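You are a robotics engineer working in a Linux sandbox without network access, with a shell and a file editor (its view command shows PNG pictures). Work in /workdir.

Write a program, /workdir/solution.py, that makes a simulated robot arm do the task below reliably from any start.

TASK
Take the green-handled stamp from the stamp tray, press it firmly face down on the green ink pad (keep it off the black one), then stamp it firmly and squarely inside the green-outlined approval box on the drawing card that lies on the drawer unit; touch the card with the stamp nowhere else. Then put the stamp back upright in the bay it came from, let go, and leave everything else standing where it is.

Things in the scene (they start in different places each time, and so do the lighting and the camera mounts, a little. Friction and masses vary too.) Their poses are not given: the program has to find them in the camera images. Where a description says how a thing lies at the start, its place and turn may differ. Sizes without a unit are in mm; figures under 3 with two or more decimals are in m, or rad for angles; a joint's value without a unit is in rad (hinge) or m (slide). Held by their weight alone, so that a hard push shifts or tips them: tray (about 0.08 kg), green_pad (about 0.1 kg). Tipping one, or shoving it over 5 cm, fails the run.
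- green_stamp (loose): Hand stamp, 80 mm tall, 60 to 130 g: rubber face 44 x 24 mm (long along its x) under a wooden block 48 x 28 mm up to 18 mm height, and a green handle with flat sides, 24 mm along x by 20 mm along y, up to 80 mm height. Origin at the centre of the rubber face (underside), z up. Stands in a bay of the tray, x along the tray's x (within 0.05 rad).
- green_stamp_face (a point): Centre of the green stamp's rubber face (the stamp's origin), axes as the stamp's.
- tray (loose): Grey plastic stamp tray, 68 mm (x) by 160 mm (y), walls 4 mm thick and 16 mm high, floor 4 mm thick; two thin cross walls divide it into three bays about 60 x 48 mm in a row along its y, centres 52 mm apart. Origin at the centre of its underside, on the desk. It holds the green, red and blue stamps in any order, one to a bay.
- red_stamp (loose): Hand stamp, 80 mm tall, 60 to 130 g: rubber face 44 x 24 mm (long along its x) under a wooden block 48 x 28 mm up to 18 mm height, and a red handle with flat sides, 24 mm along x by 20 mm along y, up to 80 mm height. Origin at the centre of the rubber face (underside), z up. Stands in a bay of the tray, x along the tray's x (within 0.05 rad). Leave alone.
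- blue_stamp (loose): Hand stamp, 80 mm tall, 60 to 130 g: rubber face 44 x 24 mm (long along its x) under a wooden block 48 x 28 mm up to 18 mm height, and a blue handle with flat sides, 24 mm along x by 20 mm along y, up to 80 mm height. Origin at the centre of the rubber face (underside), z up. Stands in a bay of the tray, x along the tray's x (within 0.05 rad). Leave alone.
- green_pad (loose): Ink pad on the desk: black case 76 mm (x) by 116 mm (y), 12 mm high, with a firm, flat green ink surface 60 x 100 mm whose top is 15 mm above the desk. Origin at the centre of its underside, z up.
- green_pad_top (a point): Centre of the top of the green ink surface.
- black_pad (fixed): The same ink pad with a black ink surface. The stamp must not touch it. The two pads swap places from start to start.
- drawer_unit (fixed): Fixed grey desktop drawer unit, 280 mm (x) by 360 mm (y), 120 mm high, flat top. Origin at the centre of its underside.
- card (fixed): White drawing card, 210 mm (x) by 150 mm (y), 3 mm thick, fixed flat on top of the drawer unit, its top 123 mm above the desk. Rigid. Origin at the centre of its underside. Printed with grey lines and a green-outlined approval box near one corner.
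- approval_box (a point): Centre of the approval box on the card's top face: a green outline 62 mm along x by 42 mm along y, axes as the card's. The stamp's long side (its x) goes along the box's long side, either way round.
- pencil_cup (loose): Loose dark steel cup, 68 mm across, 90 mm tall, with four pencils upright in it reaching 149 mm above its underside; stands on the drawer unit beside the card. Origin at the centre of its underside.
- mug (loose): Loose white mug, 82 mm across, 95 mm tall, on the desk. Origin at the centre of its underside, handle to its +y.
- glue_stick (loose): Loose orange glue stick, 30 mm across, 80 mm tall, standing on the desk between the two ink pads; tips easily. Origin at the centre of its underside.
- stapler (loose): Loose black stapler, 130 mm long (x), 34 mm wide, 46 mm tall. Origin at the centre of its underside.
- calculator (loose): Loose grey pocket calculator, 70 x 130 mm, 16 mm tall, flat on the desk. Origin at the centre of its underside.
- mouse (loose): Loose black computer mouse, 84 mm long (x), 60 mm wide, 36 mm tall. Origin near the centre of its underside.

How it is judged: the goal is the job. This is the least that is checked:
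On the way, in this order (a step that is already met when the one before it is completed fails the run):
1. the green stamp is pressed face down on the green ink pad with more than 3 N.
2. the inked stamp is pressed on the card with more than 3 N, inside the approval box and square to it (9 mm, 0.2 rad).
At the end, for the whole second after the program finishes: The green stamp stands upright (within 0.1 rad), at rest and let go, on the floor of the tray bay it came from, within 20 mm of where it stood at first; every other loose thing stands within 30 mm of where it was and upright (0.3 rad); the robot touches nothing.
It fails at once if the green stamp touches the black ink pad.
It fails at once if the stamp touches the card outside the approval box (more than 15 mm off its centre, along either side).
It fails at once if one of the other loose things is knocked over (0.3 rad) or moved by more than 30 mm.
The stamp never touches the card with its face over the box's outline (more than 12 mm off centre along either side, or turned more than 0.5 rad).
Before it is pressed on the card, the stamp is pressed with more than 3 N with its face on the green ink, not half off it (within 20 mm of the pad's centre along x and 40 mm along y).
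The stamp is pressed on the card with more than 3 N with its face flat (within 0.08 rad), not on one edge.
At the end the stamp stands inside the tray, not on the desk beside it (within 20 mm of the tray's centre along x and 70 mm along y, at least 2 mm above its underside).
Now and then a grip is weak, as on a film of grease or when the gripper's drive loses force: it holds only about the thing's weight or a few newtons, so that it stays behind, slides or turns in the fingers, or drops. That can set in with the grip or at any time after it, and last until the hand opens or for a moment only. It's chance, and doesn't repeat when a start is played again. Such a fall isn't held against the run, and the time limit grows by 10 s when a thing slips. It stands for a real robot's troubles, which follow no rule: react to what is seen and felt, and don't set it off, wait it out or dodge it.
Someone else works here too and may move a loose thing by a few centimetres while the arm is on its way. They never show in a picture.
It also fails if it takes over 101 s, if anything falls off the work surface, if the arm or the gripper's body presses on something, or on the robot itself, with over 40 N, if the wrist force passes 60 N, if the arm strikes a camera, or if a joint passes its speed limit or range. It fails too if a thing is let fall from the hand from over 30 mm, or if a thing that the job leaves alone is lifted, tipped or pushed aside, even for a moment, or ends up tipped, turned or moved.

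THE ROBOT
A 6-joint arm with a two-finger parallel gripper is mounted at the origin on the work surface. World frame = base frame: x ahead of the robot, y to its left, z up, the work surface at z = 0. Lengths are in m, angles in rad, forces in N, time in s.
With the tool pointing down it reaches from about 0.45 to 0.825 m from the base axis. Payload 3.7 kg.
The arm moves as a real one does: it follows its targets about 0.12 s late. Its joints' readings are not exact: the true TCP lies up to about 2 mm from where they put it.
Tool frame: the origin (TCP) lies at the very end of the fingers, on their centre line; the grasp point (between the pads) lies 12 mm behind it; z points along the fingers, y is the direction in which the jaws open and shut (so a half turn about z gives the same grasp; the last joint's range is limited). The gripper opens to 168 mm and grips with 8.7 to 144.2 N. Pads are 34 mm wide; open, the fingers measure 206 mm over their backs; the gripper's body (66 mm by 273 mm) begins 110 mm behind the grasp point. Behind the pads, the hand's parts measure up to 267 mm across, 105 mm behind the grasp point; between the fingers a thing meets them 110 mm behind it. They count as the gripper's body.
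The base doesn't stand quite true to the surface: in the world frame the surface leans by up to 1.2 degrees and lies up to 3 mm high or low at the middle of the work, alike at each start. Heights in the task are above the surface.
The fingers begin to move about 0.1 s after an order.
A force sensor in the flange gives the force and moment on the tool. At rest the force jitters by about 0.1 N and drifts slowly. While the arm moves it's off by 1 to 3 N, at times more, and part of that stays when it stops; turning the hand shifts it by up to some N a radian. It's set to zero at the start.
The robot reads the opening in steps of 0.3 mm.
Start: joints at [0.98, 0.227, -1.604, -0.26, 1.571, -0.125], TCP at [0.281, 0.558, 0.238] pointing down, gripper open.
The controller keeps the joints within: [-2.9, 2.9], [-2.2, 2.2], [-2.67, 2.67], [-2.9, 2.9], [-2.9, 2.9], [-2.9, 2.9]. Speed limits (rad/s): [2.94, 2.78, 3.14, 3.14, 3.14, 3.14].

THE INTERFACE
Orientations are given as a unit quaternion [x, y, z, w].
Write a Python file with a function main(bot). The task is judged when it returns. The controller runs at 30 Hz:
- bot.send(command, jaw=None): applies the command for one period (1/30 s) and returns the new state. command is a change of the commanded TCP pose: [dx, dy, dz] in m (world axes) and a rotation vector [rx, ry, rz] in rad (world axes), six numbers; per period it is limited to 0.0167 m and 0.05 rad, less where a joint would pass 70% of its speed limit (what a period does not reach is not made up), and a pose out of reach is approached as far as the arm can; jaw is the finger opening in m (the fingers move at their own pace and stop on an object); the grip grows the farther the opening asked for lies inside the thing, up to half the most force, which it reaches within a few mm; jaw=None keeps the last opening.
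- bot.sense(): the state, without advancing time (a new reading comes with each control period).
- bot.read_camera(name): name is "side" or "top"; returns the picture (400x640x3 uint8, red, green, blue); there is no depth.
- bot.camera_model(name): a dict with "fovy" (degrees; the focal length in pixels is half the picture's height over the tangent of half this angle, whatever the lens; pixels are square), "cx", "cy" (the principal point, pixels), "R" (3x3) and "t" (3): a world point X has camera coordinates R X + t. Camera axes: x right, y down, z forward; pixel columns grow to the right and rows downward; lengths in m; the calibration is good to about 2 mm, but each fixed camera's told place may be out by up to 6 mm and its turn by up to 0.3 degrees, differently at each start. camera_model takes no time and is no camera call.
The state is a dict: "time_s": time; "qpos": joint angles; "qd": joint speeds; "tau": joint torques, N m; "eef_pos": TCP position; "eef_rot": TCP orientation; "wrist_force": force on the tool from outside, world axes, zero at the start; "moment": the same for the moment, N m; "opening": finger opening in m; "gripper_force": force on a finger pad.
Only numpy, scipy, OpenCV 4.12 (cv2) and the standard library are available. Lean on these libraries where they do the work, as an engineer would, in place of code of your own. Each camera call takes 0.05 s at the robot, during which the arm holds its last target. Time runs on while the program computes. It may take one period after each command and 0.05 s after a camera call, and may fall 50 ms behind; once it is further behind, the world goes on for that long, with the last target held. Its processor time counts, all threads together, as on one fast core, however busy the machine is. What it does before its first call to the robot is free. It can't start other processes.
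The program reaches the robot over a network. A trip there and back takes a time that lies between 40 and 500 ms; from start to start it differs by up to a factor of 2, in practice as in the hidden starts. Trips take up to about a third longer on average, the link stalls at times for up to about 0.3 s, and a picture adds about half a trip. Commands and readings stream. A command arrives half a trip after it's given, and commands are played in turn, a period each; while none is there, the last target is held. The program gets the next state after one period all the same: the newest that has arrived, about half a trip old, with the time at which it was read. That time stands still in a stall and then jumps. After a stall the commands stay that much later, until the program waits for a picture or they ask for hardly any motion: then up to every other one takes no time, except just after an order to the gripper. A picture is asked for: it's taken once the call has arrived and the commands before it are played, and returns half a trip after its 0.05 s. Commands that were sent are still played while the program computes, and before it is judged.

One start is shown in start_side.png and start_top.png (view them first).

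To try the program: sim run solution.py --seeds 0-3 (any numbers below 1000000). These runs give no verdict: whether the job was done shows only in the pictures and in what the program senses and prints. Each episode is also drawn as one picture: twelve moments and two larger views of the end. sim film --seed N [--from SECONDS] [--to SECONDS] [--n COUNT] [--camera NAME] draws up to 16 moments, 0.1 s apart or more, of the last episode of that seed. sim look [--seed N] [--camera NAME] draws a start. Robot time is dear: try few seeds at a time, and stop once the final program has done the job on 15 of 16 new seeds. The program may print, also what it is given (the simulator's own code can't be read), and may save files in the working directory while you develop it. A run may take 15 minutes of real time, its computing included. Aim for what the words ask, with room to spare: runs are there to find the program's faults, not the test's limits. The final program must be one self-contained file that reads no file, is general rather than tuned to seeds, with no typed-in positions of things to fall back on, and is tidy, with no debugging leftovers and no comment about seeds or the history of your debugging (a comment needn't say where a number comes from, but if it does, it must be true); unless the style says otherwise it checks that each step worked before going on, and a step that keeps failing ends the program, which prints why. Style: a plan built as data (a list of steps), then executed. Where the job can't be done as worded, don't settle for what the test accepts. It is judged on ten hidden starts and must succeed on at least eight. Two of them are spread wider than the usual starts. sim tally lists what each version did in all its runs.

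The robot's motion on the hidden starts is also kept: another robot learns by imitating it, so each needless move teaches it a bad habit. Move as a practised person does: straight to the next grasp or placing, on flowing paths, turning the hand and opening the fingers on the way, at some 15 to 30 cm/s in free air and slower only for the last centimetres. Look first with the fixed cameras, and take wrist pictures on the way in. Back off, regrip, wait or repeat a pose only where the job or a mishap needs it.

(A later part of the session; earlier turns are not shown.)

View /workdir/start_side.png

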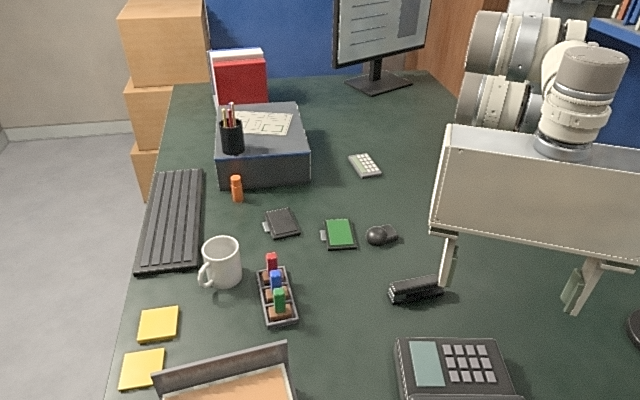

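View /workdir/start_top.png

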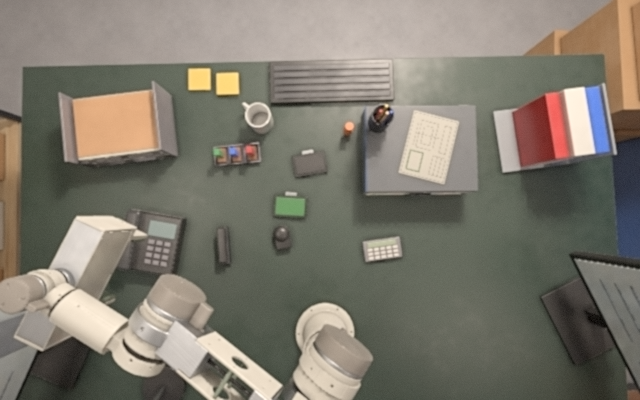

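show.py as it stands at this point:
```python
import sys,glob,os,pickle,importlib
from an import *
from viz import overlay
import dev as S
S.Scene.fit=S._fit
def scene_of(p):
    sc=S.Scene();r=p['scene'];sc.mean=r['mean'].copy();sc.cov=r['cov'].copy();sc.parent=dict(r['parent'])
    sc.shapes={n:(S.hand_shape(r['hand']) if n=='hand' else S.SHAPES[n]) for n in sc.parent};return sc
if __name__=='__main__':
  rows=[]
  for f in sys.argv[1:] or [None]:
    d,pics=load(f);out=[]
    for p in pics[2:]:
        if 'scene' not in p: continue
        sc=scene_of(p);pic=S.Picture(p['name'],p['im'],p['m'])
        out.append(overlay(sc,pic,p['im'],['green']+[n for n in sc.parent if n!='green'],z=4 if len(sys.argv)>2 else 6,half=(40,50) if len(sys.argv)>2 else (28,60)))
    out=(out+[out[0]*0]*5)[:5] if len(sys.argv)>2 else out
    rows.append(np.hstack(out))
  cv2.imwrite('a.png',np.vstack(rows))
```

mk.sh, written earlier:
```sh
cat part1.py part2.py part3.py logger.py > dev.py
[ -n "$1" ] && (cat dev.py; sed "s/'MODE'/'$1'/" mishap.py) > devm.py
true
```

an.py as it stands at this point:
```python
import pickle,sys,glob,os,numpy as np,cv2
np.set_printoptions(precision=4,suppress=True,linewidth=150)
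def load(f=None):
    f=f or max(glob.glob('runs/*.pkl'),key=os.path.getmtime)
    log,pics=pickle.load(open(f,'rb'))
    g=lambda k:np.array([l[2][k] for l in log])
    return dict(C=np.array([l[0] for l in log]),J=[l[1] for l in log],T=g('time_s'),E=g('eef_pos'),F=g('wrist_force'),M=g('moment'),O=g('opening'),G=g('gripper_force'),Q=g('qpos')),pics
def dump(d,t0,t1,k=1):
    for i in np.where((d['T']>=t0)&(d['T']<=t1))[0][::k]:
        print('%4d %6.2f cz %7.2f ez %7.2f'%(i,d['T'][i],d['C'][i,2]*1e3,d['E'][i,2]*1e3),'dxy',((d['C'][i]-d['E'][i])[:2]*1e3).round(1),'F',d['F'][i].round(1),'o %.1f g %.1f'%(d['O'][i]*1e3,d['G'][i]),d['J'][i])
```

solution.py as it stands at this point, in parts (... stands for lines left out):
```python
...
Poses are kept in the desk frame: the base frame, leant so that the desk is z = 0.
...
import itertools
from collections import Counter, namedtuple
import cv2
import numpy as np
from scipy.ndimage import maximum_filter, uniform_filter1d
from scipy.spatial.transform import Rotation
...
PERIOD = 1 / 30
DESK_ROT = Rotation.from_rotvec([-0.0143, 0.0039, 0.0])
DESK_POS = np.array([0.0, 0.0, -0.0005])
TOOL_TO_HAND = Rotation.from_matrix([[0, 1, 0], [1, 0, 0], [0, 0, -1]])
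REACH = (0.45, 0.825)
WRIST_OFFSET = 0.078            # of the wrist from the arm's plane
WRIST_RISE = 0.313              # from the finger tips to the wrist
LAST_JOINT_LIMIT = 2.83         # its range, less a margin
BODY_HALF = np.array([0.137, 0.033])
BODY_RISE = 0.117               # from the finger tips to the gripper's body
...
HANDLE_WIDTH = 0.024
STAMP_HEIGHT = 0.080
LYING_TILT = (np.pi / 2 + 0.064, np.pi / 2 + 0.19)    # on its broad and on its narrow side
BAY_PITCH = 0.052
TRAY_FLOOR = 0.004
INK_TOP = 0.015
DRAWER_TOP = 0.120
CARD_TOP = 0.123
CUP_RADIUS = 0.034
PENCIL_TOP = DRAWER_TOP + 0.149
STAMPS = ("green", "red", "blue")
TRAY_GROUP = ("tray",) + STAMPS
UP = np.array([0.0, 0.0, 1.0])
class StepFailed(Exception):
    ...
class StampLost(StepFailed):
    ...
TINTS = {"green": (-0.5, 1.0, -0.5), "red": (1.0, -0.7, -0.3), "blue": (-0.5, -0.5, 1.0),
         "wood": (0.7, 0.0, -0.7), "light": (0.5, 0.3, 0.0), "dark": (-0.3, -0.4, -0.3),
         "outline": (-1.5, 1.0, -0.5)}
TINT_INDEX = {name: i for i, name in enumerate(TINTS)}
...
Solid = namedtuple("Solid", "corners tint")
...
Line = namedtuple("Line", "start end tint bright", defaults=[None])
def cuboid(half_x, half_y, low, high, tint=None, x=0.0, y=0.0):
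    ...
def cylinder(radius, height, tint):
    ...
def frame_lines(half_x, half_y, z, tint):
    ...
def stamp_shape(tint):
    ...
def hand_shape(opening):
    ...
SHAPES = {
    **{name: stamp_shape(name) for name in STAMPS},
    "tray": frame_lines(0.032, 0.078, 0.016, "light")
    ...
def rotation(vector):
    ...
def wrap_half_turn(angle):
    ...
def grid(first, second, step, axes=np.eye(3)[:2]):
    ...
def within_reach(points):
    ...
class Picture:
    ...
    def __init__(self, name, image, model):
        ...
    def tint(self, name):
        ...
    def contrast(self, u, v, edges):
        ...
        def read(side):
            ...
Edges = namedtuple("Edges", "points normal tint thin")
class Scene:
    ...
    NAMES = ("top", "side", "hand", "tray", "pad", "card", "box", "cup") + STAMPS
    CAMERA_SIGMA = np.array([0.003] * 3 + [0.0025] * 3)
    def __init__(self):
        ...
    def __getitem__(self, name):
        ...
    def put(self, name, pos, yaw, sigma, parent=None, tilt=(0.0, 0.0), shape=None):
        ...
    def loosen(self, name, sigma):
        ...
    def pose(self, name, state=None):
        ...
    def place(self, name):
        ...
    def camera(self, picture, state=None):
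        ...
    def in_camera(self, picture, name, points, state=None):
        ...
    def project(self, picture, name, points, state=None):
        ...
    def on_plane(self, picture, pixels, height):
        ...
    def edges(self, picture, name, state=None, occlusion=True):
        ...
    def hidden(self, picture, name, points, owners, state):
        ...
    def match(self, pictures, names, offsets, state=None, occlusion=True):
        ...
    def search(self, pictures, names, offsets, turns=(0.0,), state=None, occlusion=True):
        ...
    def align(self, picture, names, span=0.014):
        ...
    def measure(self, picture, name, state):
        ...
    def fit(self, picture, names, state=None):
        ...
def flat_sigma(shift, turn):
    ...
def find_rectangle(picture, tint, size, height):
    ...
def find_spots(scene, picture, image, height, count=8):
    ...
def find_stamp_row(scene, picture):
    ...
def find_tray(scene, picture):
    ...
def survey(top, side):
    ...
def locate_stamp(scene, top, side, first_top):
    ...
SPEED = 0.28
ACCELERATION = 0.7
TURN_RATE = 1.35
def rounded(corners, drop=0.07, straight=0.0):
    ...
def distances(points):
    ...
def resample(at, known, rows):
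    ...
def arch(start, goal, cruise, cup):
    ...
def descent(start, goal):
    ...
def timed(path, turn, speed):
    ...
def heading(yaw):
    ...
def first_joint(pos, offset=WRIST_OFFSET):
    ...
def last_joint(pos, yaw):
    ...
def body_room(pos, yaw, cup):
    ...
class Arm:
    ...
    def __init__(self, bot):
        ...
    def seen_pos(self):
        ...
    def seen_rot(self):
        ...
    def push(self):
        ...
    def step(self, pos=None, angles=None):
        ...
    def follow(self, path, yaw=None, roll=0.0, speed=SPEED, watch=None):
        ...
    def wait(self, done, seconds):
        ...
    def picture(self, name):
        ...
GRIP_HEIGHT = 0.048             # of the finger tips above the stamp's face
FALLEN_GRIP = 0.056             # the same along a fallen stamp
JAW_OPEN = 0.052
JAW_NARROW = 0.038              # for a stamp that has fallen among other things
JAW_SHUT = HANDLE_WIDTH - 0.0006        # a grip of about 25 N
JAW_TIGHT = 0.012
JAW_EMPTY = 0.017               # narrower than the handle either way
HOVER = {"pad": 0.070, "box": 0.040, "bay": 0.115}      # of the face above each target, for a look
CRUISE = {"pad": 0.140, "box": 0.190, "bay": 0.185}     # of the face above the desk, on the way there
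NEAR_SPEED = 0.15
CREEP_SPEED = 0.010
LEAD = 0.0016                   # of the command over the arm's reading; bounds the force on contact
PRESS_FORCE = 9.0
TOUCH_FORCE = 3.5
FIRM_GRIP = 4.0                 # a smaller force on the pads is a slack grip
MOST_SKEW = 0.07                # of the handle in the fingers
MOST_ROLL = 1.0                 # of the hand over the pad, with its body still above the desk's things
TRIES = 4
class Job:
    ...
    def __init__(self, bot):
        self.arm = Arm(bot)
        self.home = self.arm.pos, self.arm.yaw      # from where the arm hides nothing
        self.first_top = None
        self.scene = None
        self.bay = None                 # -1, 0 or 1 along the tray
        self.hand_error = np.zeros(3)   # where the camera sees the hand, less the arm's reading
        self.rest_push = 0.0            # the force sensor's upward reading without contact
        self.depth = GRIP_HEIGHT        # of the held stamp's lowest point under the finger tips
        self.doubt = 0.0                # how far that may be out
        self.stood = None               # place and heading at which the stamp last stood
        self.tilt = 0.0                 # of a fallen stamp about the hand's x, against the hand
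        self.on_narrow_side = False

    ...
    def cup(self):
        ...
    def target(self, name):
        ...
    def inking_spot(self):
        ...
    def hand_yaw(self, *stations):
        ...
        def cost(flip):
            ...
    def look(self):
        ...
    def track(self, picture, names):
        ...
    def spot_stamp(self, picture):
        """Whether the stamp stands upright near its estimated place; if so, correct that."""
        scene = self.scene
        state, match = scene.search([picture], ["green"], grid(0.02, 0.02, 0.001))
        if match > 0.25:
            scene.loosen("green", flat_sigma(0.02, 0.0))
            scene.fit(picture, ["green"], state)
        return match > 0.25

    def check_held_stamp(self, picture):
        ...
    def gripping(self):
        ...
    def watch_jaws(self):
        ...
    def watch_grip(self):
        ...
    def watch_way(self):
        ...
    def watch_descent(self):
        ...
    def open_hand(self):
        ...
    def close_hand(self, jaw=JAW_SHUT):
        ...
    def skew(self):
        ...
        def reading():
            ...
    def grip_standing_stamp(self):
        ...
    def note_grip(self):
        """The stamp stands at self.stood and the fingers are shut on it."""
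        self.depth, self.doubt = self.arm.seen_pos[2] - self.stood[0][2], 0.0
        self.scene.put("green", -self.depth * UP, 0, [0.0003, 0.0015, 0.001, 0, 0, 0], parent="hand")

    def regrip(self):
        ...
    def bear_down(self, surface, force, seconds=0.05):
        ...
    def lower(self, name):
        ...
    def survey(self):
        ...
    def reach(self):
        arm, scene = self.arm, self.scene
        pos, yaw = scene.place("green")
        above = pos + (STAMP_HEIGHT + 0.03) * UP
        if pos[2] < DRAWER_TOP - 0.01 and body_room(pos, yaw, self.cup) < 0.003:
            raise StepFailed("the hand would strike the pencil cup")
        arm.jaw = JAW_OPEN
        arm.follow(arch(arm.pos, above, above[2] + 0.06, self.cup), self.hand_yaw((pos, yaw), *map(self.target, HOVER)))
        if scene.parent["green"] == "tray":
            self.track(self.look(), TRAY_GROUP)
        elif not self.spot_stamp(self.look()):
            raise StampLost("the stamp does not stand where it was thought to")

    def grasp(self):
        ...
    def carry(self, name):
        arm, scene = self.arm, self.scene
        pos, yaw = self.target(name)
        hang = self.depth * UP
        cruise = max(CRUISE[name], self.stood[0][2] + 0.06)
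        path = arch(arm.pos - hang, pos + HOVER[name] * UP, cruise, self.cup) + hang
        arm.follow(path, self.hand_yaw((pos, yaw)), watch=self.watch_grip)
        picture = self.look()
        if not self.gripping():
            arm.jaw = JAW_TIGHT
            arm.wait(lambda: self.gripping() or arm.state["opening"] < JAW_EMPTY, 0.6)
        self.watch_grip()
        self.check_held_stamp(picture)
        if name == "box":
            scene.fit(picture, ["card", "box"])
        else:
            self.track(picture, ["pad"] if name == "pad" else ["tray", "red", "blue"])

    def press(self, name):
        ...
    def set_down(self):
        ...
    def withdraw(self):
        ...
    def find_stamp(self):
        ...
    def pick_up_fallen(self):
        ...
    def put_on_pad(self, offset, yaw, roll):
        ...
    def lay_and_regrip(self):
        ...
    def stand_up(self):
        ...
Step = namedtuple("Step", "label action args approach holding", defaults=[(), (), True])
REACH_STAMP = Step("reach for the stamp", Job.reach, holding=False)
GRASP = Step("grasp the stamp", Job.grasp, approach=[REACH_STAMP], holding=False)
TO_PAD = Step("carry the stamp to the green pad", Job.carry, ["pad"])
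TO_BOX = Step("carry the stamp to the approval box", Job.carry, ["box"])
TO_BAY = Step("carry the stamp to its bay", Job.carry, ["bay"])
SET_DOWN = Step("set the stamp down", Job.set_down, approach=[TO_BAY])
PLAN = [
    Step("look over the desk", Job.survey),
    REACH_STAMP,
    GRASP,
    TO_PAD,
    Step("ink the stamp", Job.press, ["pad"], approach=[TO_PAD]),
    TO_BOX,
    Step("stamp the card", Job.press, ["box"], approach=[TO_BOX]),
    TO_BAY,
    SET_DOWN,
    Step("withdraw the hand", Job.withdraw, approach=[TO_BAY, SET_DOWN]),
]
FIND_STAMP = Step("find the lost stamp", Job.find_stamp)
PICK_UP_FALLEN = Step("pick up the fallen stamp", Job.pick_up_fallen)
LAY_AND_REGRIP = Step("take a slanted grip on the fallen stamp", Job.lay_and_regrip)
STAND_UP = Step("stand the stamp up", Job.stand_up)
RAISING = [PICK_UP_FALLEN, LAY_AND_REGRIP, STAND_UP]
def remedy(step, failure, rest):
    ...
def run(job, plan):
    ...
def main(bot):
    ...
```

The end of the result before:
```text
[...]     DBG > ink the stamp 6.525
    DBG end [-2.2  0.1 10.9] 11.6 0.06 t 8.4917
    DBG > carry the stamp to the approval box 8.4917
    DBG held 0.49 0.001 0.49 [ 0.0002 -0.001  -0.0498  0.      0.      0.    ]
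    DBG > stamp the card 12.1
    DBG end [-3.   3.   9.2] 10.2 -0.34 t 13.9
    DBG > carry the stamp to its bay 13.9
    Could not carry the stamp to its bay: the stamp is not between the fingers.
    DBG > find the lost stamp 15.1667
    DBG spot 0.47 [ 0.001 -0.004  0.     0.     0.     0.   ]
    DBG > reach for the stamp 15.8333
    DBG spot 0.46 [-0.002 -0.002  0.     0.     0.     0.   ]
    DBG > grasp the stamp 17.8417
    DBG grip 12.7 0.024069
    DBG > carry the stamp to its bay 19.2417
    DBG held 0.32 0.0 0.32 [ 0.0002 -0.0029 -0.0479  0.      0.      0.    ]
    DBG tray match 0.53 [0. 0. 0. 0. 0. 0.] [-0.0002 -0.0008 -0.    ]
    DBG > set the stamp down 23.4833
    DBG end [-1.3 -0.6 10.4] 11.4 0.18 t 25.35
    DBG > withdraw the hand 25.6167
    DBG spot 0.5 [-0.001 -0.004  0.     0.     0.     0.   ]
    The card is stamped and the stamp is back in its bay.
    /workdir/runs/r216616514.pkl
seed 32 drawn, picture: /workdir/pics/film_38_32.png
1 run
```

```bash
cd /workdir; sh mk.sh; grep -n "DBG\|seed" solution.py; awk 'length>120' solution.py; python3 -m pyflakes solution.py 2>&1 | head -3; sim run solution.py --seeds 1000-1007 | grep -v "printed:"
```

```text
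seed 1000: ran (44.24 s, 1.7 s of it while the program computed)
  peaks (forces smoothed over 0.04 s; joint_speed as a share of its limit): {'wrist_N': 15.56, 'joint_speed': 0.3}; upsets: ['green_pad was moved 30 mm at 2.4 s']
    Could not withdraw the hand: the stamp does not stand in its bay.
    Could not reach for the stamp: the stamp does not stand where it was thought to.
    Could not reach for the stamp: the stamp does not stand where it was thought to.
    Could not reach for the stamp: the stamp does not stand where it was thought to.
    Could not reach for the stamp: the stamp does not stand where it was thought to.
    Giving up after 4 tries.
seed 1001: ran (21.61 s, 0.35 s of it while the program computed)
  peaks (forces smoothed over 0.04 s; joint_speed as a share of its limit): {'wrist_N': 18.51, 'joint_speed': 0.39}; upsets: ['green_pad was moved 31 mm at 6.0 s']
    The card is stamped and the stamp is back in its bay.
seed 1002: ran (21.97 s, 0.36 s of it while the program computed)
  peaks (forces smoothed over 0.04 s; joint_speed as a share of its limit): {'wrist_N': 15.03, 'joint_speed': 0.25}
    The card is stamped and the stamp is back in its bay.
seed 1003: ran (21.63 s, 0.33 s of it while the program computed)
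  peaks (forces smoothed over 0.04 s; joint_speed as a share of its limit): {'wrist_N': 12.39, 'joint_speed': 0.39}; upsets: ['green_pad was moved 34 mm at 2.1 s']
    The card is stamped and the stamp is back in its bay.
seed 1004: ran (22.83 s, 0.34 s of it while the program computed)
  peaks (forces smoothed over 0.04 s; joint_speed as a share of its limit): {'wrist_N': 13.3, 'joint_speed': 0.26}; upsets: ['green_pad was moved 32 mm at 6.2 s']
    The card is stamped and the stamp is back in its bay.
seed 1005: ran (21.46 s, 0.35 s of it while the program computed)
  peaks (forces smoothed over 0.04 s; joint_speed as a share of its limit): {'wrist_N': 16.99, 'joint_speed': 0.35}
    The card is stamped and the stamp is back in its bay.
seed 1006: ran (22.62 s, 0.35 s of it while the program computed)
  peaks (forces smoothed over 0.04 s; joint_speed as a share of its limit): {'wrist_N': 18.12, 'joint_speed': 0.33}; upsets: ['green_pad was moved 27 mm at 5.8 s']
    The card is stamped and the stamp is back in its bay.
seed 1007: ran (22.8 s, 0.36 s of it while the program computed)
  peaks (forces smoothed over 0.04 s; joint_speed as a share of its limit): {'wrist_N': 15.95, 'joint_speed': 0.28}; upsets: ['green_pad was moved 19 mm at 5.8 s']
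    The card is stamped and the stamp is back in its bay.
seed 1000 drawn, picture: /workdir/pics/film_46_1000.png
seed 1001 drawn, picture: /workdir/pics/film_46_1001.png
seed 1002 drawn, picture: /workdir/pics/film_46_1002.png
seed 1003 drawn, picture: /workdir/pics/film_46_1003.png
seed 1004 drawn, picture: /workdir/pics/film_46_1004.png
seed 1005 drawn, picture: /workdir/pics/film_46_1005.png
seed 1006 drawn, picture: /workdir/pics/film_46_1006.png
seed 1007 drawn, picture: /workdir/pics/film_46_1007.png
8 run
```

```bash
cd /workdir; (cat dev.py; echo; echo "remedy=lambda *a: []") > devm.py; sim run devm.py --seeds 1000 | grep -v "DBG >"; python3 show.py
```

View /workdir/a.png

View /workdir/pics/film_46_1000.png

```text
seed 1000: ran (21.57 s, 0.33 s of it while the program computed)
  peaks (forces smoothed over 0.04 s; joint_speed as a share of its limit): {'wrist_N': 15.26, 'joint_speed': 0.3}; upsets: ['green_pad was moved 30 mm at 2.4 s']
  printed:
    DBG tray match 0.5 [0. 0. 0. 0. 0. 0.] [ 0.0002 -0.0003 -0.    ]
    DBG grip 13.3 0.024069
    DBG held 0.33 0.0 0.33 [-0.     -0.001  -0.0487  0.      0.      0.    ]
    DBG pad match 0.57 [-0.011  0.027  0.     0.     0.     0.   ] [-0.0001 -0.0004 -0.    ]
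    DBG end [-3.1  1.9 10.9] 11.7 0.02 t 8.5833
    DBG held 0.32 0.001 0.32 [ 0.     -0.0014 -0.0488  0.      0.      0.    ]
    DBG end [-5.8  7.4 11.9] 12.6 -0.44 t 13.4667
    DBG held 0.22 0.0 0.22 [ 0.     -0.002  -0.0486  0.      0.      0.    ]
    DBG tray match 0.55 [ 0.    -0.001  0.     0.     0.     0.   ] [-0.  0. -0.]
    DBG end [-2.8  0.8  9.2] 9.9 -0.05 t 18.85
    DBG spot 0.22 [ 0.    -0.004  0.     0.     0.     0.   ]
    Could not withdraw the hand: the stamp does not stand in its bay.
    The card is stamped and the stamp is back in its bay.
    /workdir/runs/r216693960.pkl
seed 1000 drawn, picture: /workdir/pics/film_47_1000.png
1 run
```

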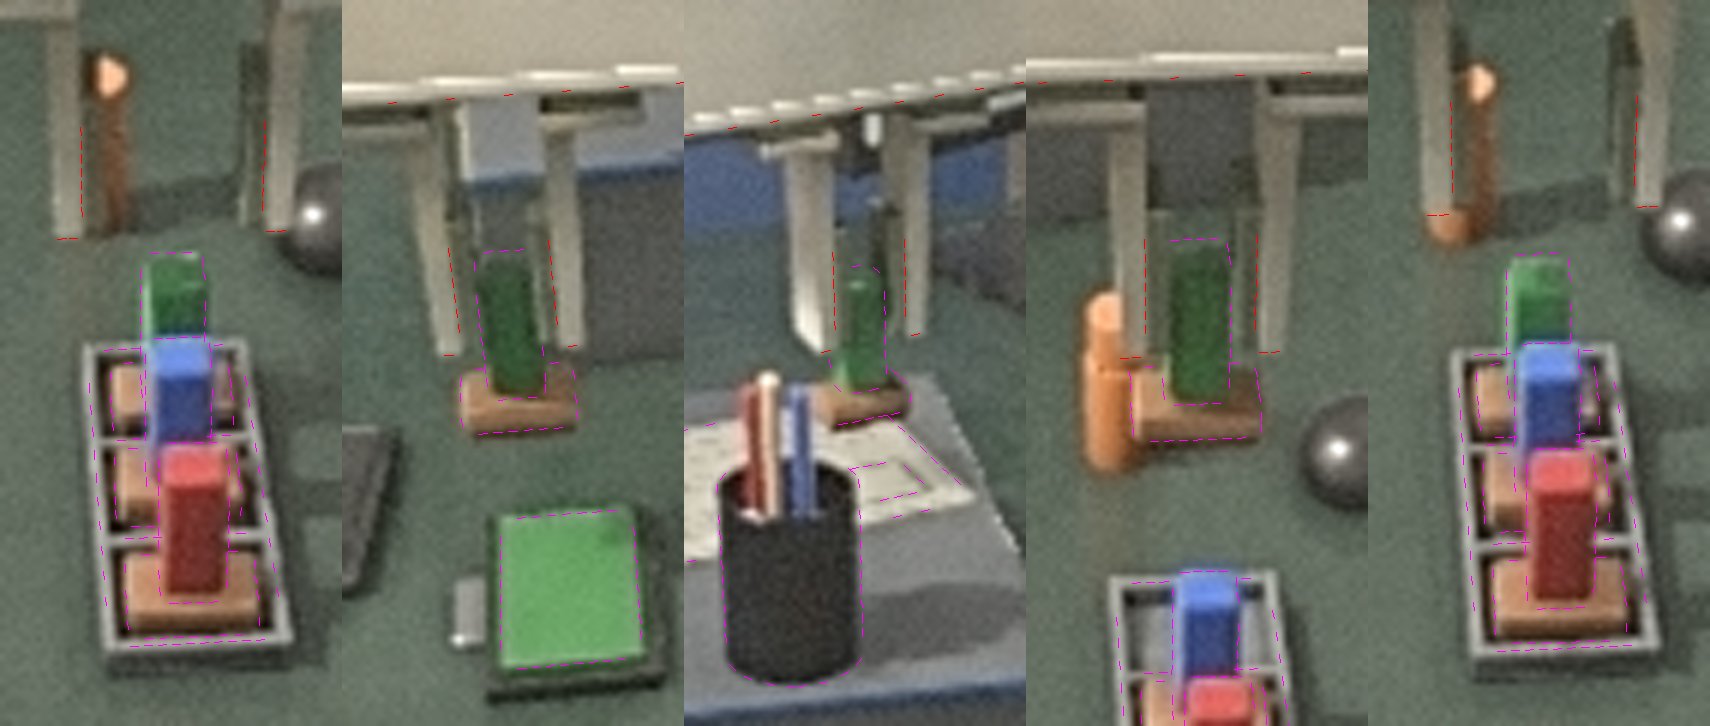

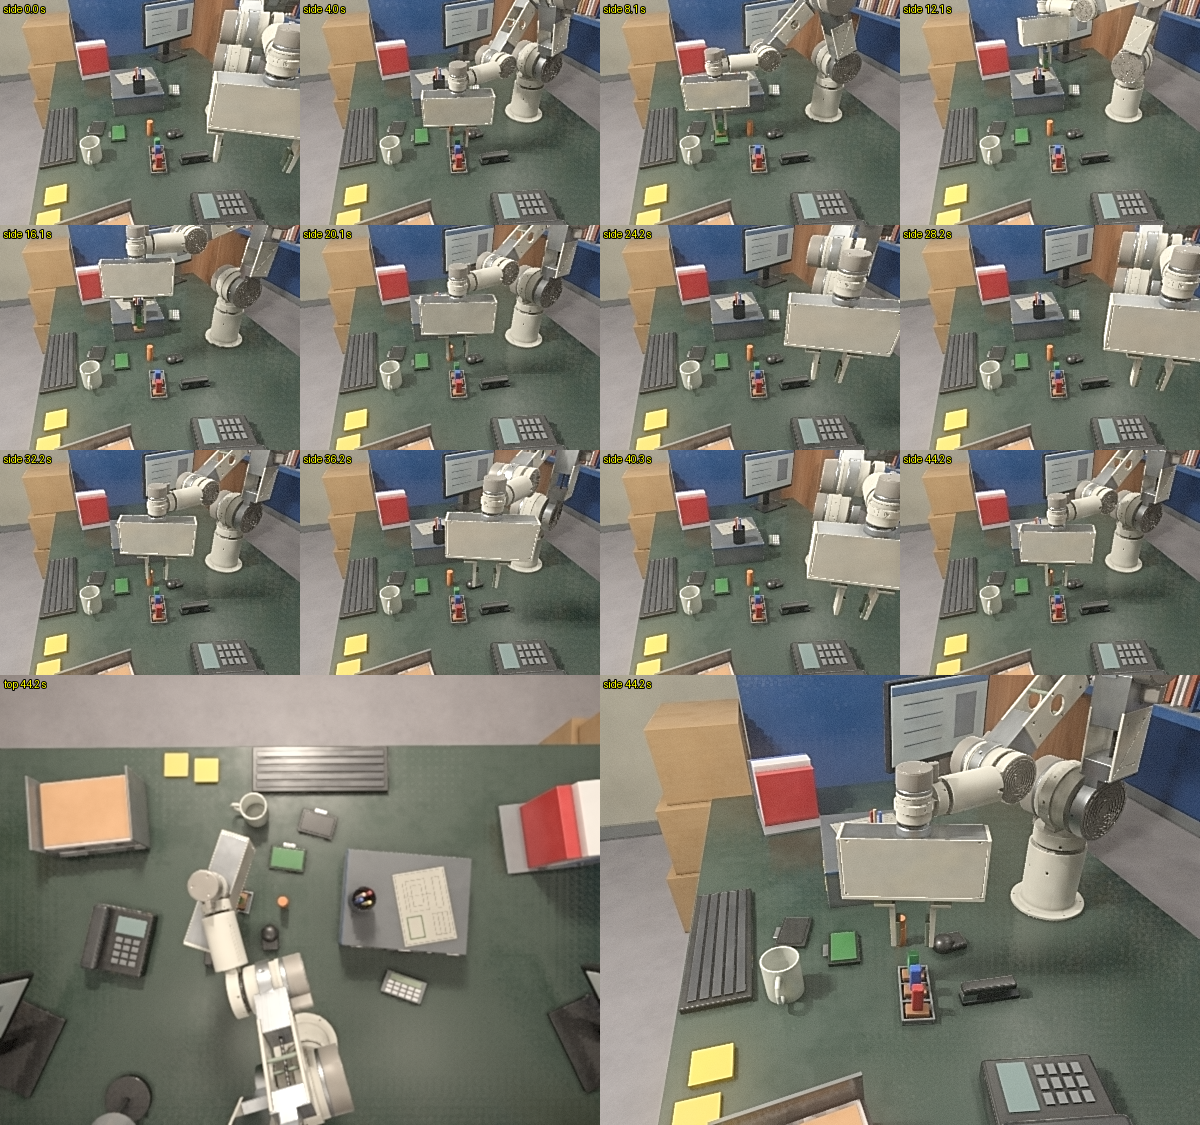

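```bash
cd /workdir; cat > t9.py <<'E'
import glob,numpy as np
from an import load
from show import scene_of,S
for f in sorted(glob.glob('runs/*.pkl')):
    d,p=load(f)
    if len(p)!=7 or p[-1]['name']!='side' or p[-2]['name']!='side': continue
    g=scene_of(p[2]).place('green');r=[]
    for k in (2,6,5):
        sc=scene_of(p[k]);pic=S.Picture('side',p[k]['im'],p[k]['m']);sc.put('green',*g,[0]*6)
        r.append(sc.search([pic],['green'],S.grid(.02,.02,.001))[1])
    print(f,'first %.2f final %.2f absent %.2f  ratios %.2f %.2f'%(*r,r[1]/r[0],r[2]/r[0]))
E
python3 t9.py
```

```text
runs/r214560847.pkl first 0.48 final 0.49 absent 0.04  ratios 1.02 0.08
runs/r214783986.pkl first 0.46 final 0.47 absent 0.09  ratios 1.03 0.20
runs/r214785105.pkl first 0.44 final 0.45 absent 0.08  ratios 1.02 0.17
runs/r214785351.pkl first 0.52 final 0.51 absent 0.03  ratios 0.99 0.06
runs/r214785407.pkl first 0.37 final 0.36 absent 0.03  ratios 0.98 0.08
runs/r214801078.pkl first 0.45 final 0.46 absent -0.00  ratios 1.02 -0.00
runs/r214801125.pkl first 0.51 final 0.51 absent 0.04  ratios 1.00 0.08
runs/r215399262.pkl first 0.46 final 0.46 absent 0.06  ratios 1.01 0.14
runs/r215399330.pkl first 0.39 final 0.40 absent 0.19  ratios 1.04 0.48
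runs/r215399670.pkl first 0.53 final 0.53 absent 0.04  ratios 0.99 0.08
runs/r215400791.pkl first 0.39 final 0.38 absent 0.09  ratios 0.96 0.22
runs/r215412201.pkl first 0.33 final 0.33 absent 0.02  ratios 1.00 0.06
runs/r215414066.pkl first 0.42 final 0.43 absent 0.07  ratios 1.02 0.17
runs/r215414309.pkl first 0.47 final 0.47 absent 0.02  ratios 1.00 0.04
runs/r215414886.pkl first 0.44 final 0.43 absent 0.03  ratios 0.98 0.07
runs/r216323169.pkl first 0.48 final 0.49 absent 0.04  ratios 1.01 0.08
runs/r216693960.pkl first 0.23 final 0.24 absent 0.10  ratios 1.03 0.44
```

```bash
cd /workdir; python3 - <<'E'
def rep(a,b):
    global s
    assert a in s,a
    s=s.replace(a,b)
s=open('part3.py').read()
rep('''        if match > 0.25:
''','''        if match > self.least_match:
''')
rep("return match > 0.25","return match > self.least_match")
rep('''            self.track(self.look(), TRAY_GROUP)
''','''            picture = self.look()
            self.track(picture, TRAY_GROUP)
            self.least_match = min(0.25, 0.7 * scene.match([picture], ["green"], np.zeros((1, 3)))[0])
''')
rep('''        self.hand_error = np.zeros(3) ''','''        self.least_match = None         # that counts as seeing the stamp, by how well it showed at first
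        self.hand_error = np.zeros(3) ''')
rep("[0.0003, 0.0015, 0.001, 0, 0, 0]","[0.0003, 0.001, 0.001, 0, 0, 0]")
open('part3.py','w').write(s)
E
sh mk.sh; sim run solution.py --seeds 1000,2000-2007 | grep -v "printed:\|drawn"
```

```text
seed 1000: ran (21.61 s, 0.33 s of it while the program computed)
  peaks (forces smoothed over 0.04 s; joint_speed as a share of its limit): {'wrist_N': 15.12, 'joint_speed': 0.3}; upsets: ['green_pad was moved 30 mm at 2.3 s']
    The card is stamped and the stamp is back in its bay.
seed 2000: ran (22.13 s, 0.39 s of it while the program computed)
  peaks (forces smoothed over 0.04 s; joint_speed as a share of its limit): {'wrist_N': 15.0, 'joint_speed': 0.3}; upsets: ['green_pad was moved 18 mm at 5.6 s']
    The card is stamped and the stamp is back in its bay.
seed 2001: ran (22.8 s, 0.36 s of it while the program computed)
  peaks (forces smoothed over 0.04 s; joint_speed as a share of its limit): {'wrist_N': 14.4, 'joint_speed': 0.38}
    The card is stamped and the stamp is back in its bay.
seed 2002: ran (21.24 s, 0.39 s of it while the program computed)
  peaks (forces smoothed over 0.04 s; joint_speed as a share of its limit): {'wrist_N': 16.65, 'joint_speed': 0.36}
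    The card is stamped and the stamp is back in its bay.
seed 2003: ran (22.45 s, 0.35 s of it while the program computed)
  peaks (forces smoothed over 0.04 s; joint_speed as a share of its limit): {'wrist_N': 17.37, 'joint_speed': 0.5}
    The card is stamped and the stamp is back in its bay.
seed 2004: ran (21.26 s, 0.37 s of it while the program computed)
  peaks (forces smoothed over 0.04 s; joint_speed as a share of its limit): {'wrist_N': 15.54, 'joint_speed': 0.32}; upsets: ['green_pad was moved 35 mm at 2.6 s']
    The card is stamped and the stamp is back in its bay.
seed 2005: ran (21.45 s, 0.31 s of it while the program computed)
  peaks (forces smoothed over 0.04 s; joint_speed as a share of its limit): {'wrist_N': 21.78, 'joint_speed': 0.45}; upsets: ['green_pad was moved 27 mm at 5.6 s']
    The card is stamped and the stamp is back in its bay.
seed 2006: ran (21.43 s, 0.35 s of it while the program computed)
  peaks (forces smoothed over 0.04 s; joint_speed as a share of its limit): {'wrist_N': 18.31, 'joint_speed': 0.28}; upsets: ['green_pad was moved 24 mm at 5.5 s']
    The card is stamped and the stamp is back in its bay.
seed 2007: ran (22.6 s, 0.34 s of it while the program computed)
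  peaks (forces smoothed over 0.04 s; joint_speed as a share of its limit): {'wrist_N': 23.17, 'joint_speed': 0.39}; upsets: ['green_pad was moved 34 mm at 5.6 s']
    The card is stamped and the stamp is back in its bay.
9 run
```

```bash
cd /workdir; sim run solution.py --seeds 2008-2015 | grep -v "printed:\|drawn"; sim tally | tail -8
```

```text
seed 2008: ran (24.08 s, 0.33 s of it while the program computed)
  peaks (forces smoothed over 0.04 s; joint_speed as a share of its limit): {'wrist_N': 11.72, 'joint_speed': 0.29}
    The card is stamped and the stamp is back in its bay.
seed 2009: ran (23.59 s, 0.35 s of it while the program computed)
  peaks (forces smoothed over 0.04 s; joint_speed as a share of its limit): {'wrist_N': 13.23, 'joint_speed': 0.3}; upsets: ['green_pad was moved 31 mm at 6.1 s']
    The card is stamped and the stamp is back in its bay.
seed 2010: ran (22.47 s, 0.36 s of it while the program computed)
  peaks (forces smoothed over 0.04 s; joint_speed as a share of its limit): {'wrist_N': 13.96, 'joint_speed': 0.36}
    The card is stamped and the stamp is back in its bay.
seed 2011: ran (22.86 s, 0.33 s of it while the program computed)
  peaks (forces smoothed over 0.04 s; joint_speed as a share of its limit): {'wrist_N': 15.0, 'joint_speed': 0.29}; upsets: ['green_pad was moved 30 mm at 5.8 s']
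    The card is stamped and the stamp is back in its bay.
seed 2012: ran (23.91 s, 0.35 s of it while the program computed)
  peaks (forces smoothed over 0.04 s; joint_speed as a share of its limit): {'wrist_N': 19.29, 'joint_speed': 0.36}
    The card is stamped and the stamp is back in its bay.
seed 2013: ran (22.74 s, 0.33 s of it while the program computed)
  peaks (forces smoothed over 0.04 s; joint_speed as a share of its limit): {'wrist_N': 11.94, 'joint_speed': 0.42}; upsets: ['green_pad was moved 24 mm at 5.8 s']
    The card is stamped and the stamp is back in its bay.
seed 2014: ran (22.02 s, 0.38 s of it while the program computed)
  peaks (forces smoothed over 0.04 s; joint_speed as a share of its limit): {'wrist_N': 16.08, 'joint_speed': 0.31}; upsets: ['green_pad was moved 28 mm at 5.8 s']
    The card is stamped and the stamp is back in its bay.
seed 2015: ran (22.22 s, 0.39 s of it while the program computed)
  peaks (forces smoothed over 0.04 s; joint_speed as a share of its limit): {'wrist_N': 18.49, 'joint_speed': 0.49}; upsets: ['green_pad was moved 31 mm at 5.7 s']
    The card is stamped and the stamp is back in its bay.
8 run
version 12, devm.py: 1 runs, on seeds 0; peak wrist force 15 N, highest fall 0 mm, largest shift of a thing to be left alone 4 mm
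version 13, devm.py: 1 runs, on seeds 4; peak wrist force 30 N, highest fall 119 mm, largest shift of a thing to be left alone 515 mm
version 14, devm.py: 1 runs, on seeds 8; peak wrist force 13 N, highest fall 130 mm, largest shift of a thing to be left alone 511 mm
version 15, devm.py: 1 runs, on seeds 4; peak wrist force 14 N, highest fall 117 mm, largest shift of a thing to be left alone 5 mm
version 16, devm.py: 1 runs, on seeds 32; peak wrist force 11 N, highest fall 0 mm, largest shift of a thing to be left alone 4 mm
version 17, solution.py: 8 runs, on seeds 1000-1007; peak wrist force 18 N, highest fall 0 mm, largest shift of a thing to be left alone 4 mm
version 18, devm.py: 1 runs, on seeds 1000; peak wrist force 15 N, highest fall 0 mm, largest shift of a thing to be left alone 3 mm
version 19, solution.py as it stands: 17 runs, on seeds 1000,2000-2015; peak wrist force 23 N, highest fall 0 mm, largest shift of a thing to be left alone 6 mm
```

```bash
cd /workdir; cat > t10.py <<'E'
import glob,numpy as np,cv2
from an import load
from show import scene_of,S
for f in sorted(glob.glob('runs/*.pkl')):
    d,p=load(f)
    if len(p)!=7 or p[-1]['name']!='side' or p[-2]['name']!='side': continue
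    r=''
    for n in ('green','red','blue','tray'):
        o=[]
        for k in (2,6):
            sc=scene_of(p[2]);pic=S.Picture('side',p[k]['im'],p[k]['m']);g=S.grid(.01,.01,.0005);o.append(g[sc.match([pic],[n],g).argmax()])
        r+=' %s %.1f'%(n,np.linalg.norm(o[1]-o[0])*1e3)
    print(f,r)
E
python3 t10.py; python3 - <<'E'
import cv2,glob,numpy as np,os
ims=[]
for s in range(2000,2016):
    f=max(glob.glob('pics/film_*_%d.png'%s),key=os.path.getmtime);im=cv2.imread(f)
    ims.append(cv2.resize(im[790:1125,700:1050],None,fx=1.2,fy=1.2))
cv2.imwrite('a.png',np.vstack([np.hstack(ims[i:i+4]) for i in range(0,16,4)]))
E
sim film --seed 2007 --from 4 --to 20 --n 16
```

View /workdir/a.png

```text
runs/r214560847.pkl  green 0.7 red 0.5 blue 0.0 tray 0.5
runs/r214783986.pkl  green 4.0 red 0.0 blue 1.0 tray 1.1
runs/r214785105.pkl  green 3.0 red 3.2 blue 0.0 tray 0.5
runs/r214785351.pkl  green 4.1 red 0.0 blue 1.5 tray 1.6
runs/r214785407.pkl  green 4.1 red 0.0 blue 0.5 tray 0.5
runs/r214801078.pkl  green 4.6 red 0.5 blue 1.1 tray 0.7
runs/r214801125.pkl  green 3.0 red 0.5 blue 1.6 tray 0.5
runs/r215399262.pkl  green 6.3 red 0.0 blue 0.0 tray 0.5
runs/r215399330.pkl  green 3.9 red 1.1 blue 0.7 tray 0.7
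runs/r215399670.pkl  green 5.5 red 1.6 blue 2.1 tray 0.5
runs/r215400791.pkl  green 4.3 red 3.2 blue 0.0 tray 0.0
runs/r215412201.pkl  green 3.6 red 0.0 blue 0.7 tray 0.7
runs/r215414066.pkl  green 1.0 red 0.5 blue 0.0 tray 0.5
runs/r215414309.pkl  green 3.4 red 0.5 blue 0.7 tray 0.0
runs/r215414886.pkl  green 5.4 red 0.0 blue 3.0 tray 0.7
runs/r216323169.pkl  green 2.5 red 0.0 blue 0.0 tray 0.0
runs/r216693960.pkl  green 3.4 red 0.5 blue 0.0 tray 0.0
picture: /workdir/pics/part_2_2007.png
```

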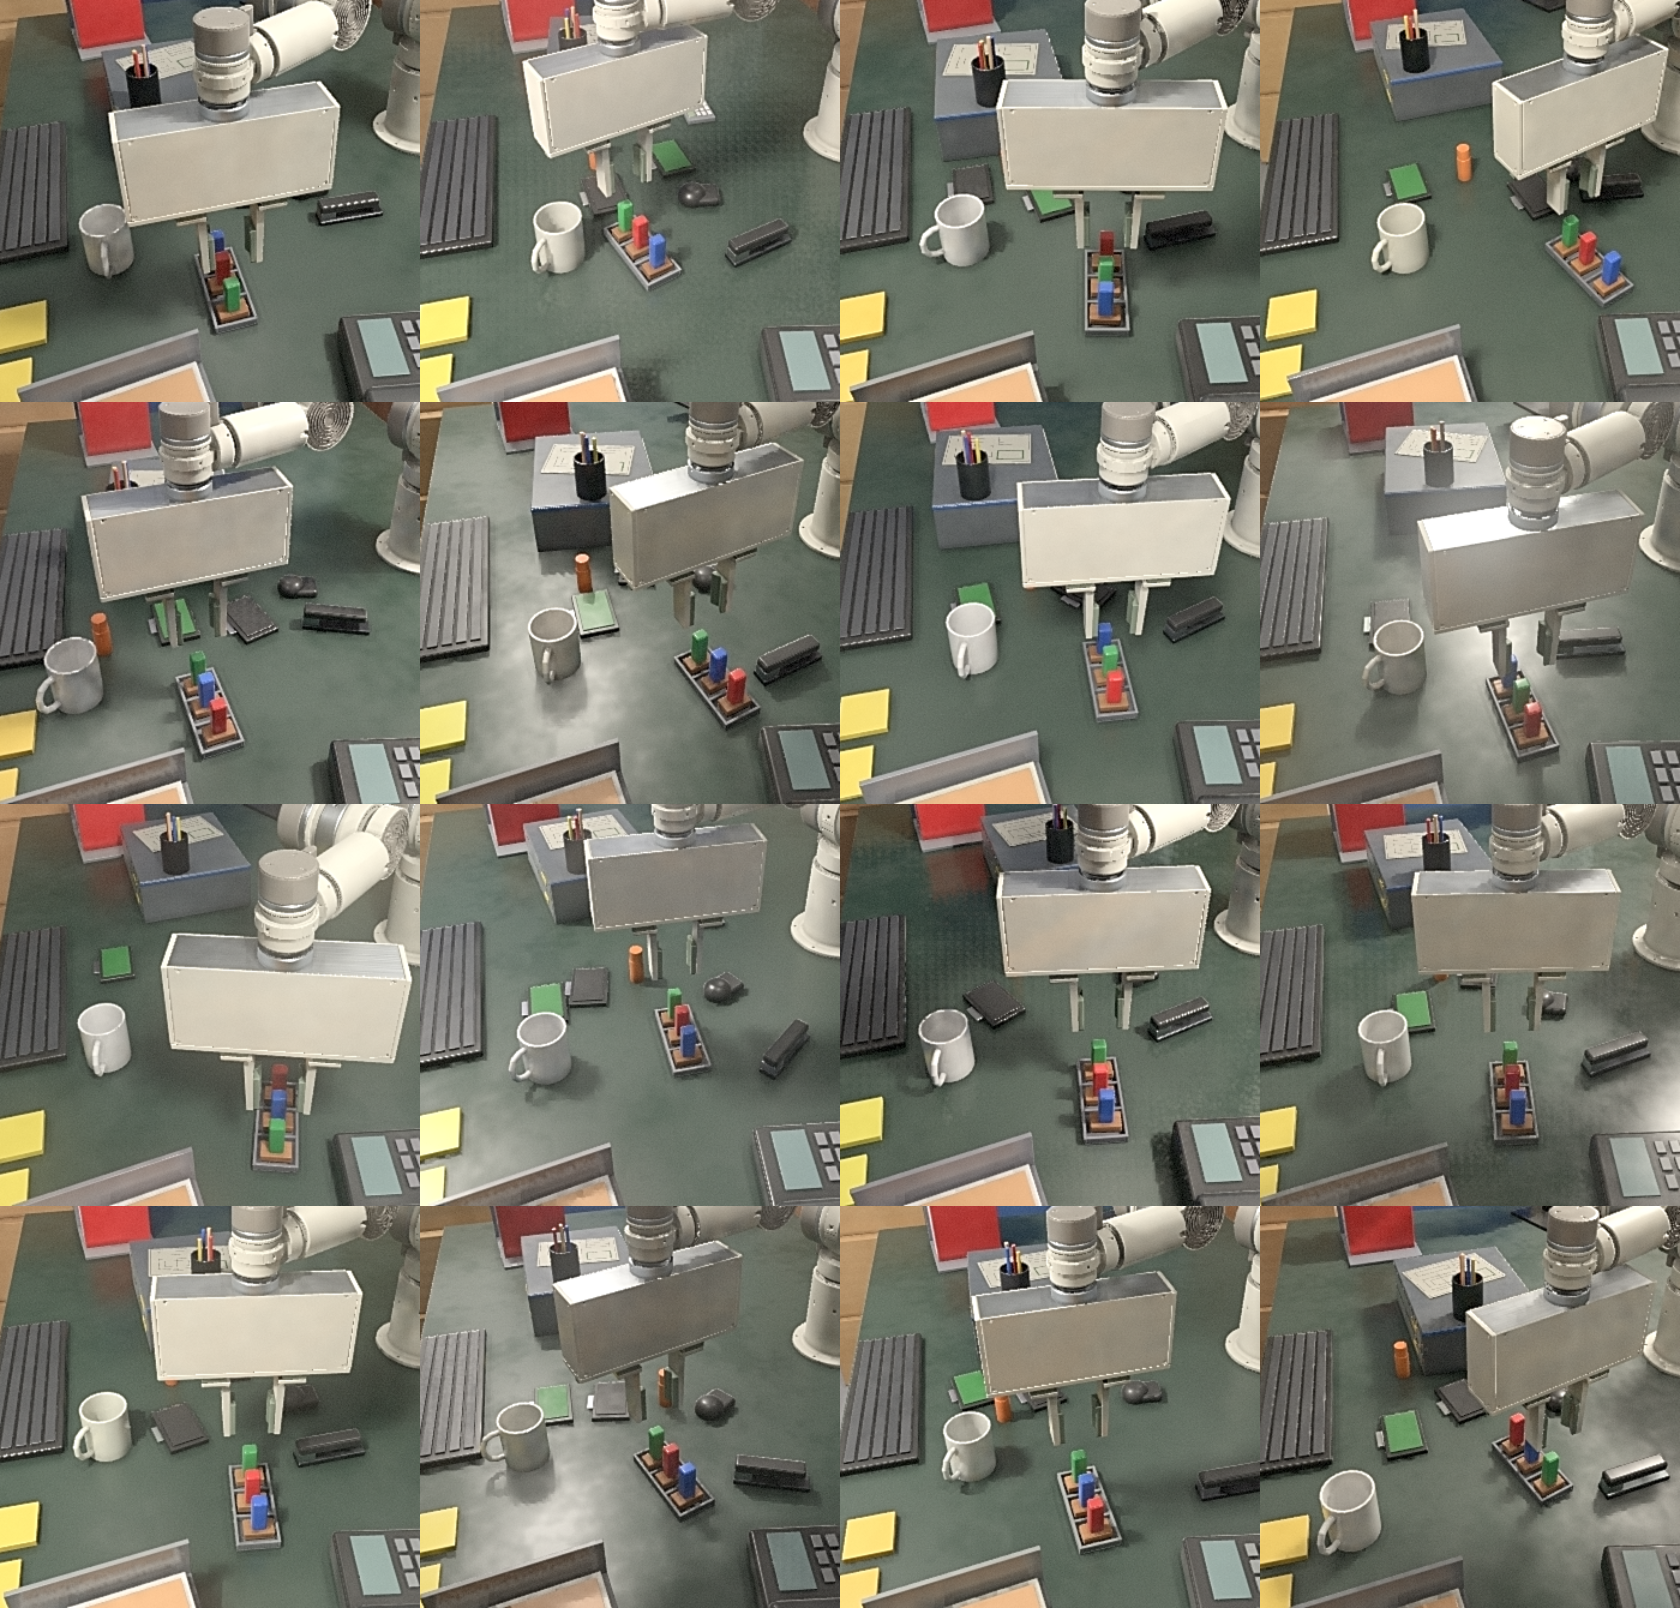

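View /workdir/pics/part_2_2007.png

```bash
cd /workdir; grep -nE "DBG|seed|open\(|pickle" solution.py; sed -n 1,55p solution.py; sim tally | tail -1
```

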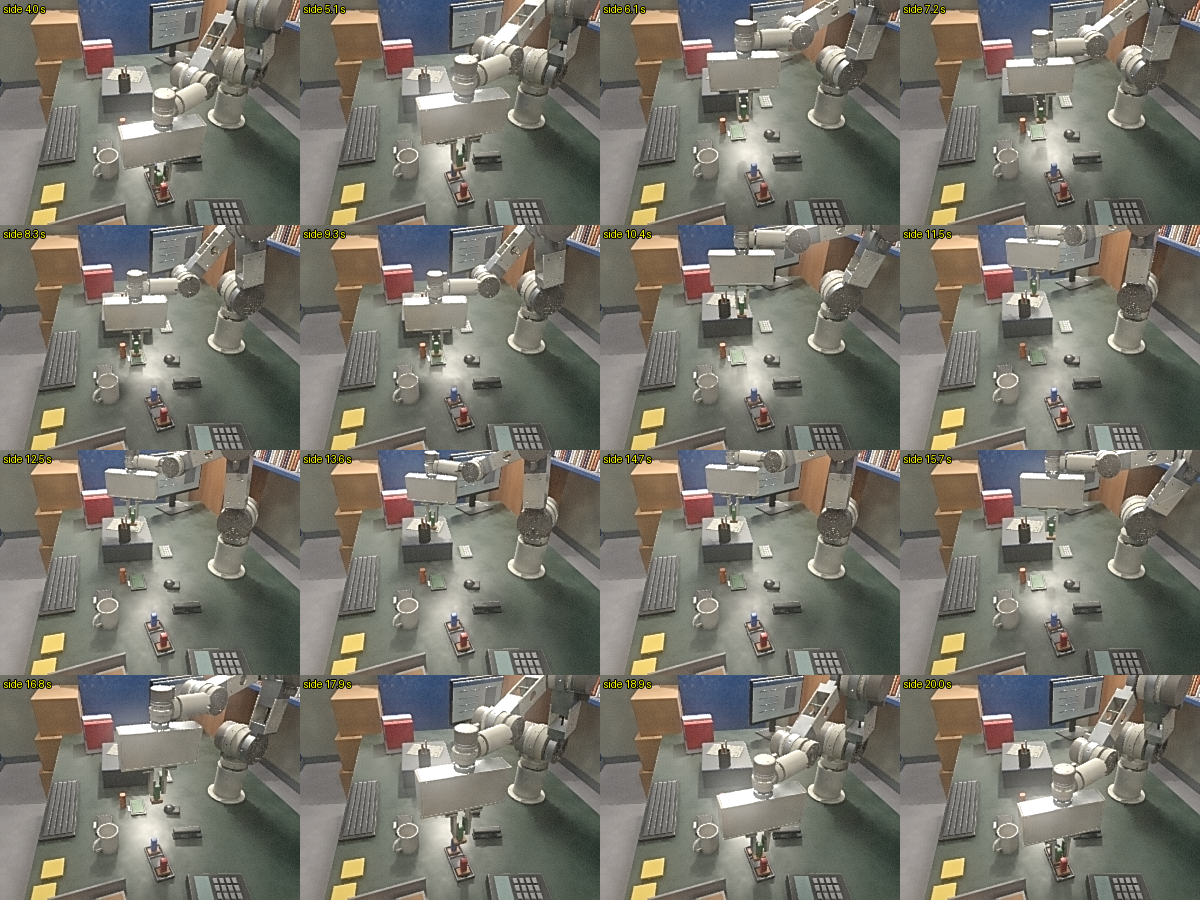

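```text
"""Ink the green stamp, stamp the approval box and put the stamp back.

Poses are kept in the desk frame: the base frame, leant so that the desk is z = 0.
The hand frame sits at the TCP with x across the jaws and z up the fingers, so that
a held stamp has the hand's axes.

Seeing: the edges of the known shapes are fitted to the pictures. One Kalman filter holds
the things' poses and the cameras' mounting errors; the gripper, seen above each target,
ties the cameras to the arm.
Doing: PLAN, at the end of the file, lists the steps; run() executes them.
"""
import itertools
from collections import Counter, namedtuple

import cv2
import numpy as np
from scipy.ndimage import maximum_filter, uniform_filter1d
from scipy.spatial.transform import Rotation

cv2.setNumThreads(1)

# The robot and how its base stands (the desk plane was measured by touch).
PERIOD = 1 / 30
DESK_ROT = Rotation.from_rotvec([-0.0143, 0.0039, 0.0])
DESK_POS = np.array([0.0, 0.0, -0.0005])
TOOL_TO_HAND = Rotation.from_matrix([[0, 1, 0], [1, 0, 0], [0, 0, -1]])
REACH = (0.45, 0.825)
WRIST_OFFSET = 0.078            # of the wrist from the arm's plane
WRIST_RISE = 0.313              # from the finger tips to the wrist
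LAST_JOINT_LIMIT = 2.83         # its range, less a margin
BODY_HALF = np.array([0.137, 0.033])
BODY_RISE = 0.117               # from the finger tips to the gripper's body

# The things.
HANDLE_WIDTH = 0.024
STAMP_HEIGHT = 0.080
LYING_TILT = (np.pi / 2 + 0.064, np.pi / 2 + 0.19)    # on its broad and on its narrow side
BAY_PITCH = 0.052
TRAY_FLOOR = 0.004
INK_TOP = 0.015
DRAWER_TOP = 0.120
CARD_TOP = 0.123
CUP_RADIUS = 0.034
PENCIL_TOP = DRAWER_TOP + 0.149
STAMPS = ("green", "red", "blue")
TRAY_GROUP = ("tray",) + STAMPS
UP = np.array([0.0, 0.0, 1.0])


class StepFailed(Exception):
    """A step did not work; the message says why."""


class StampLost(StepFailed):
    """The stamp is no longer in the hand."""
version 19, solution.py as it stands: 17 runs, on seeds 1000,2000-2015; peak wrist force 23 N, highest fall 0 mm, largest shift of a thing to be left alone 6 mm
```

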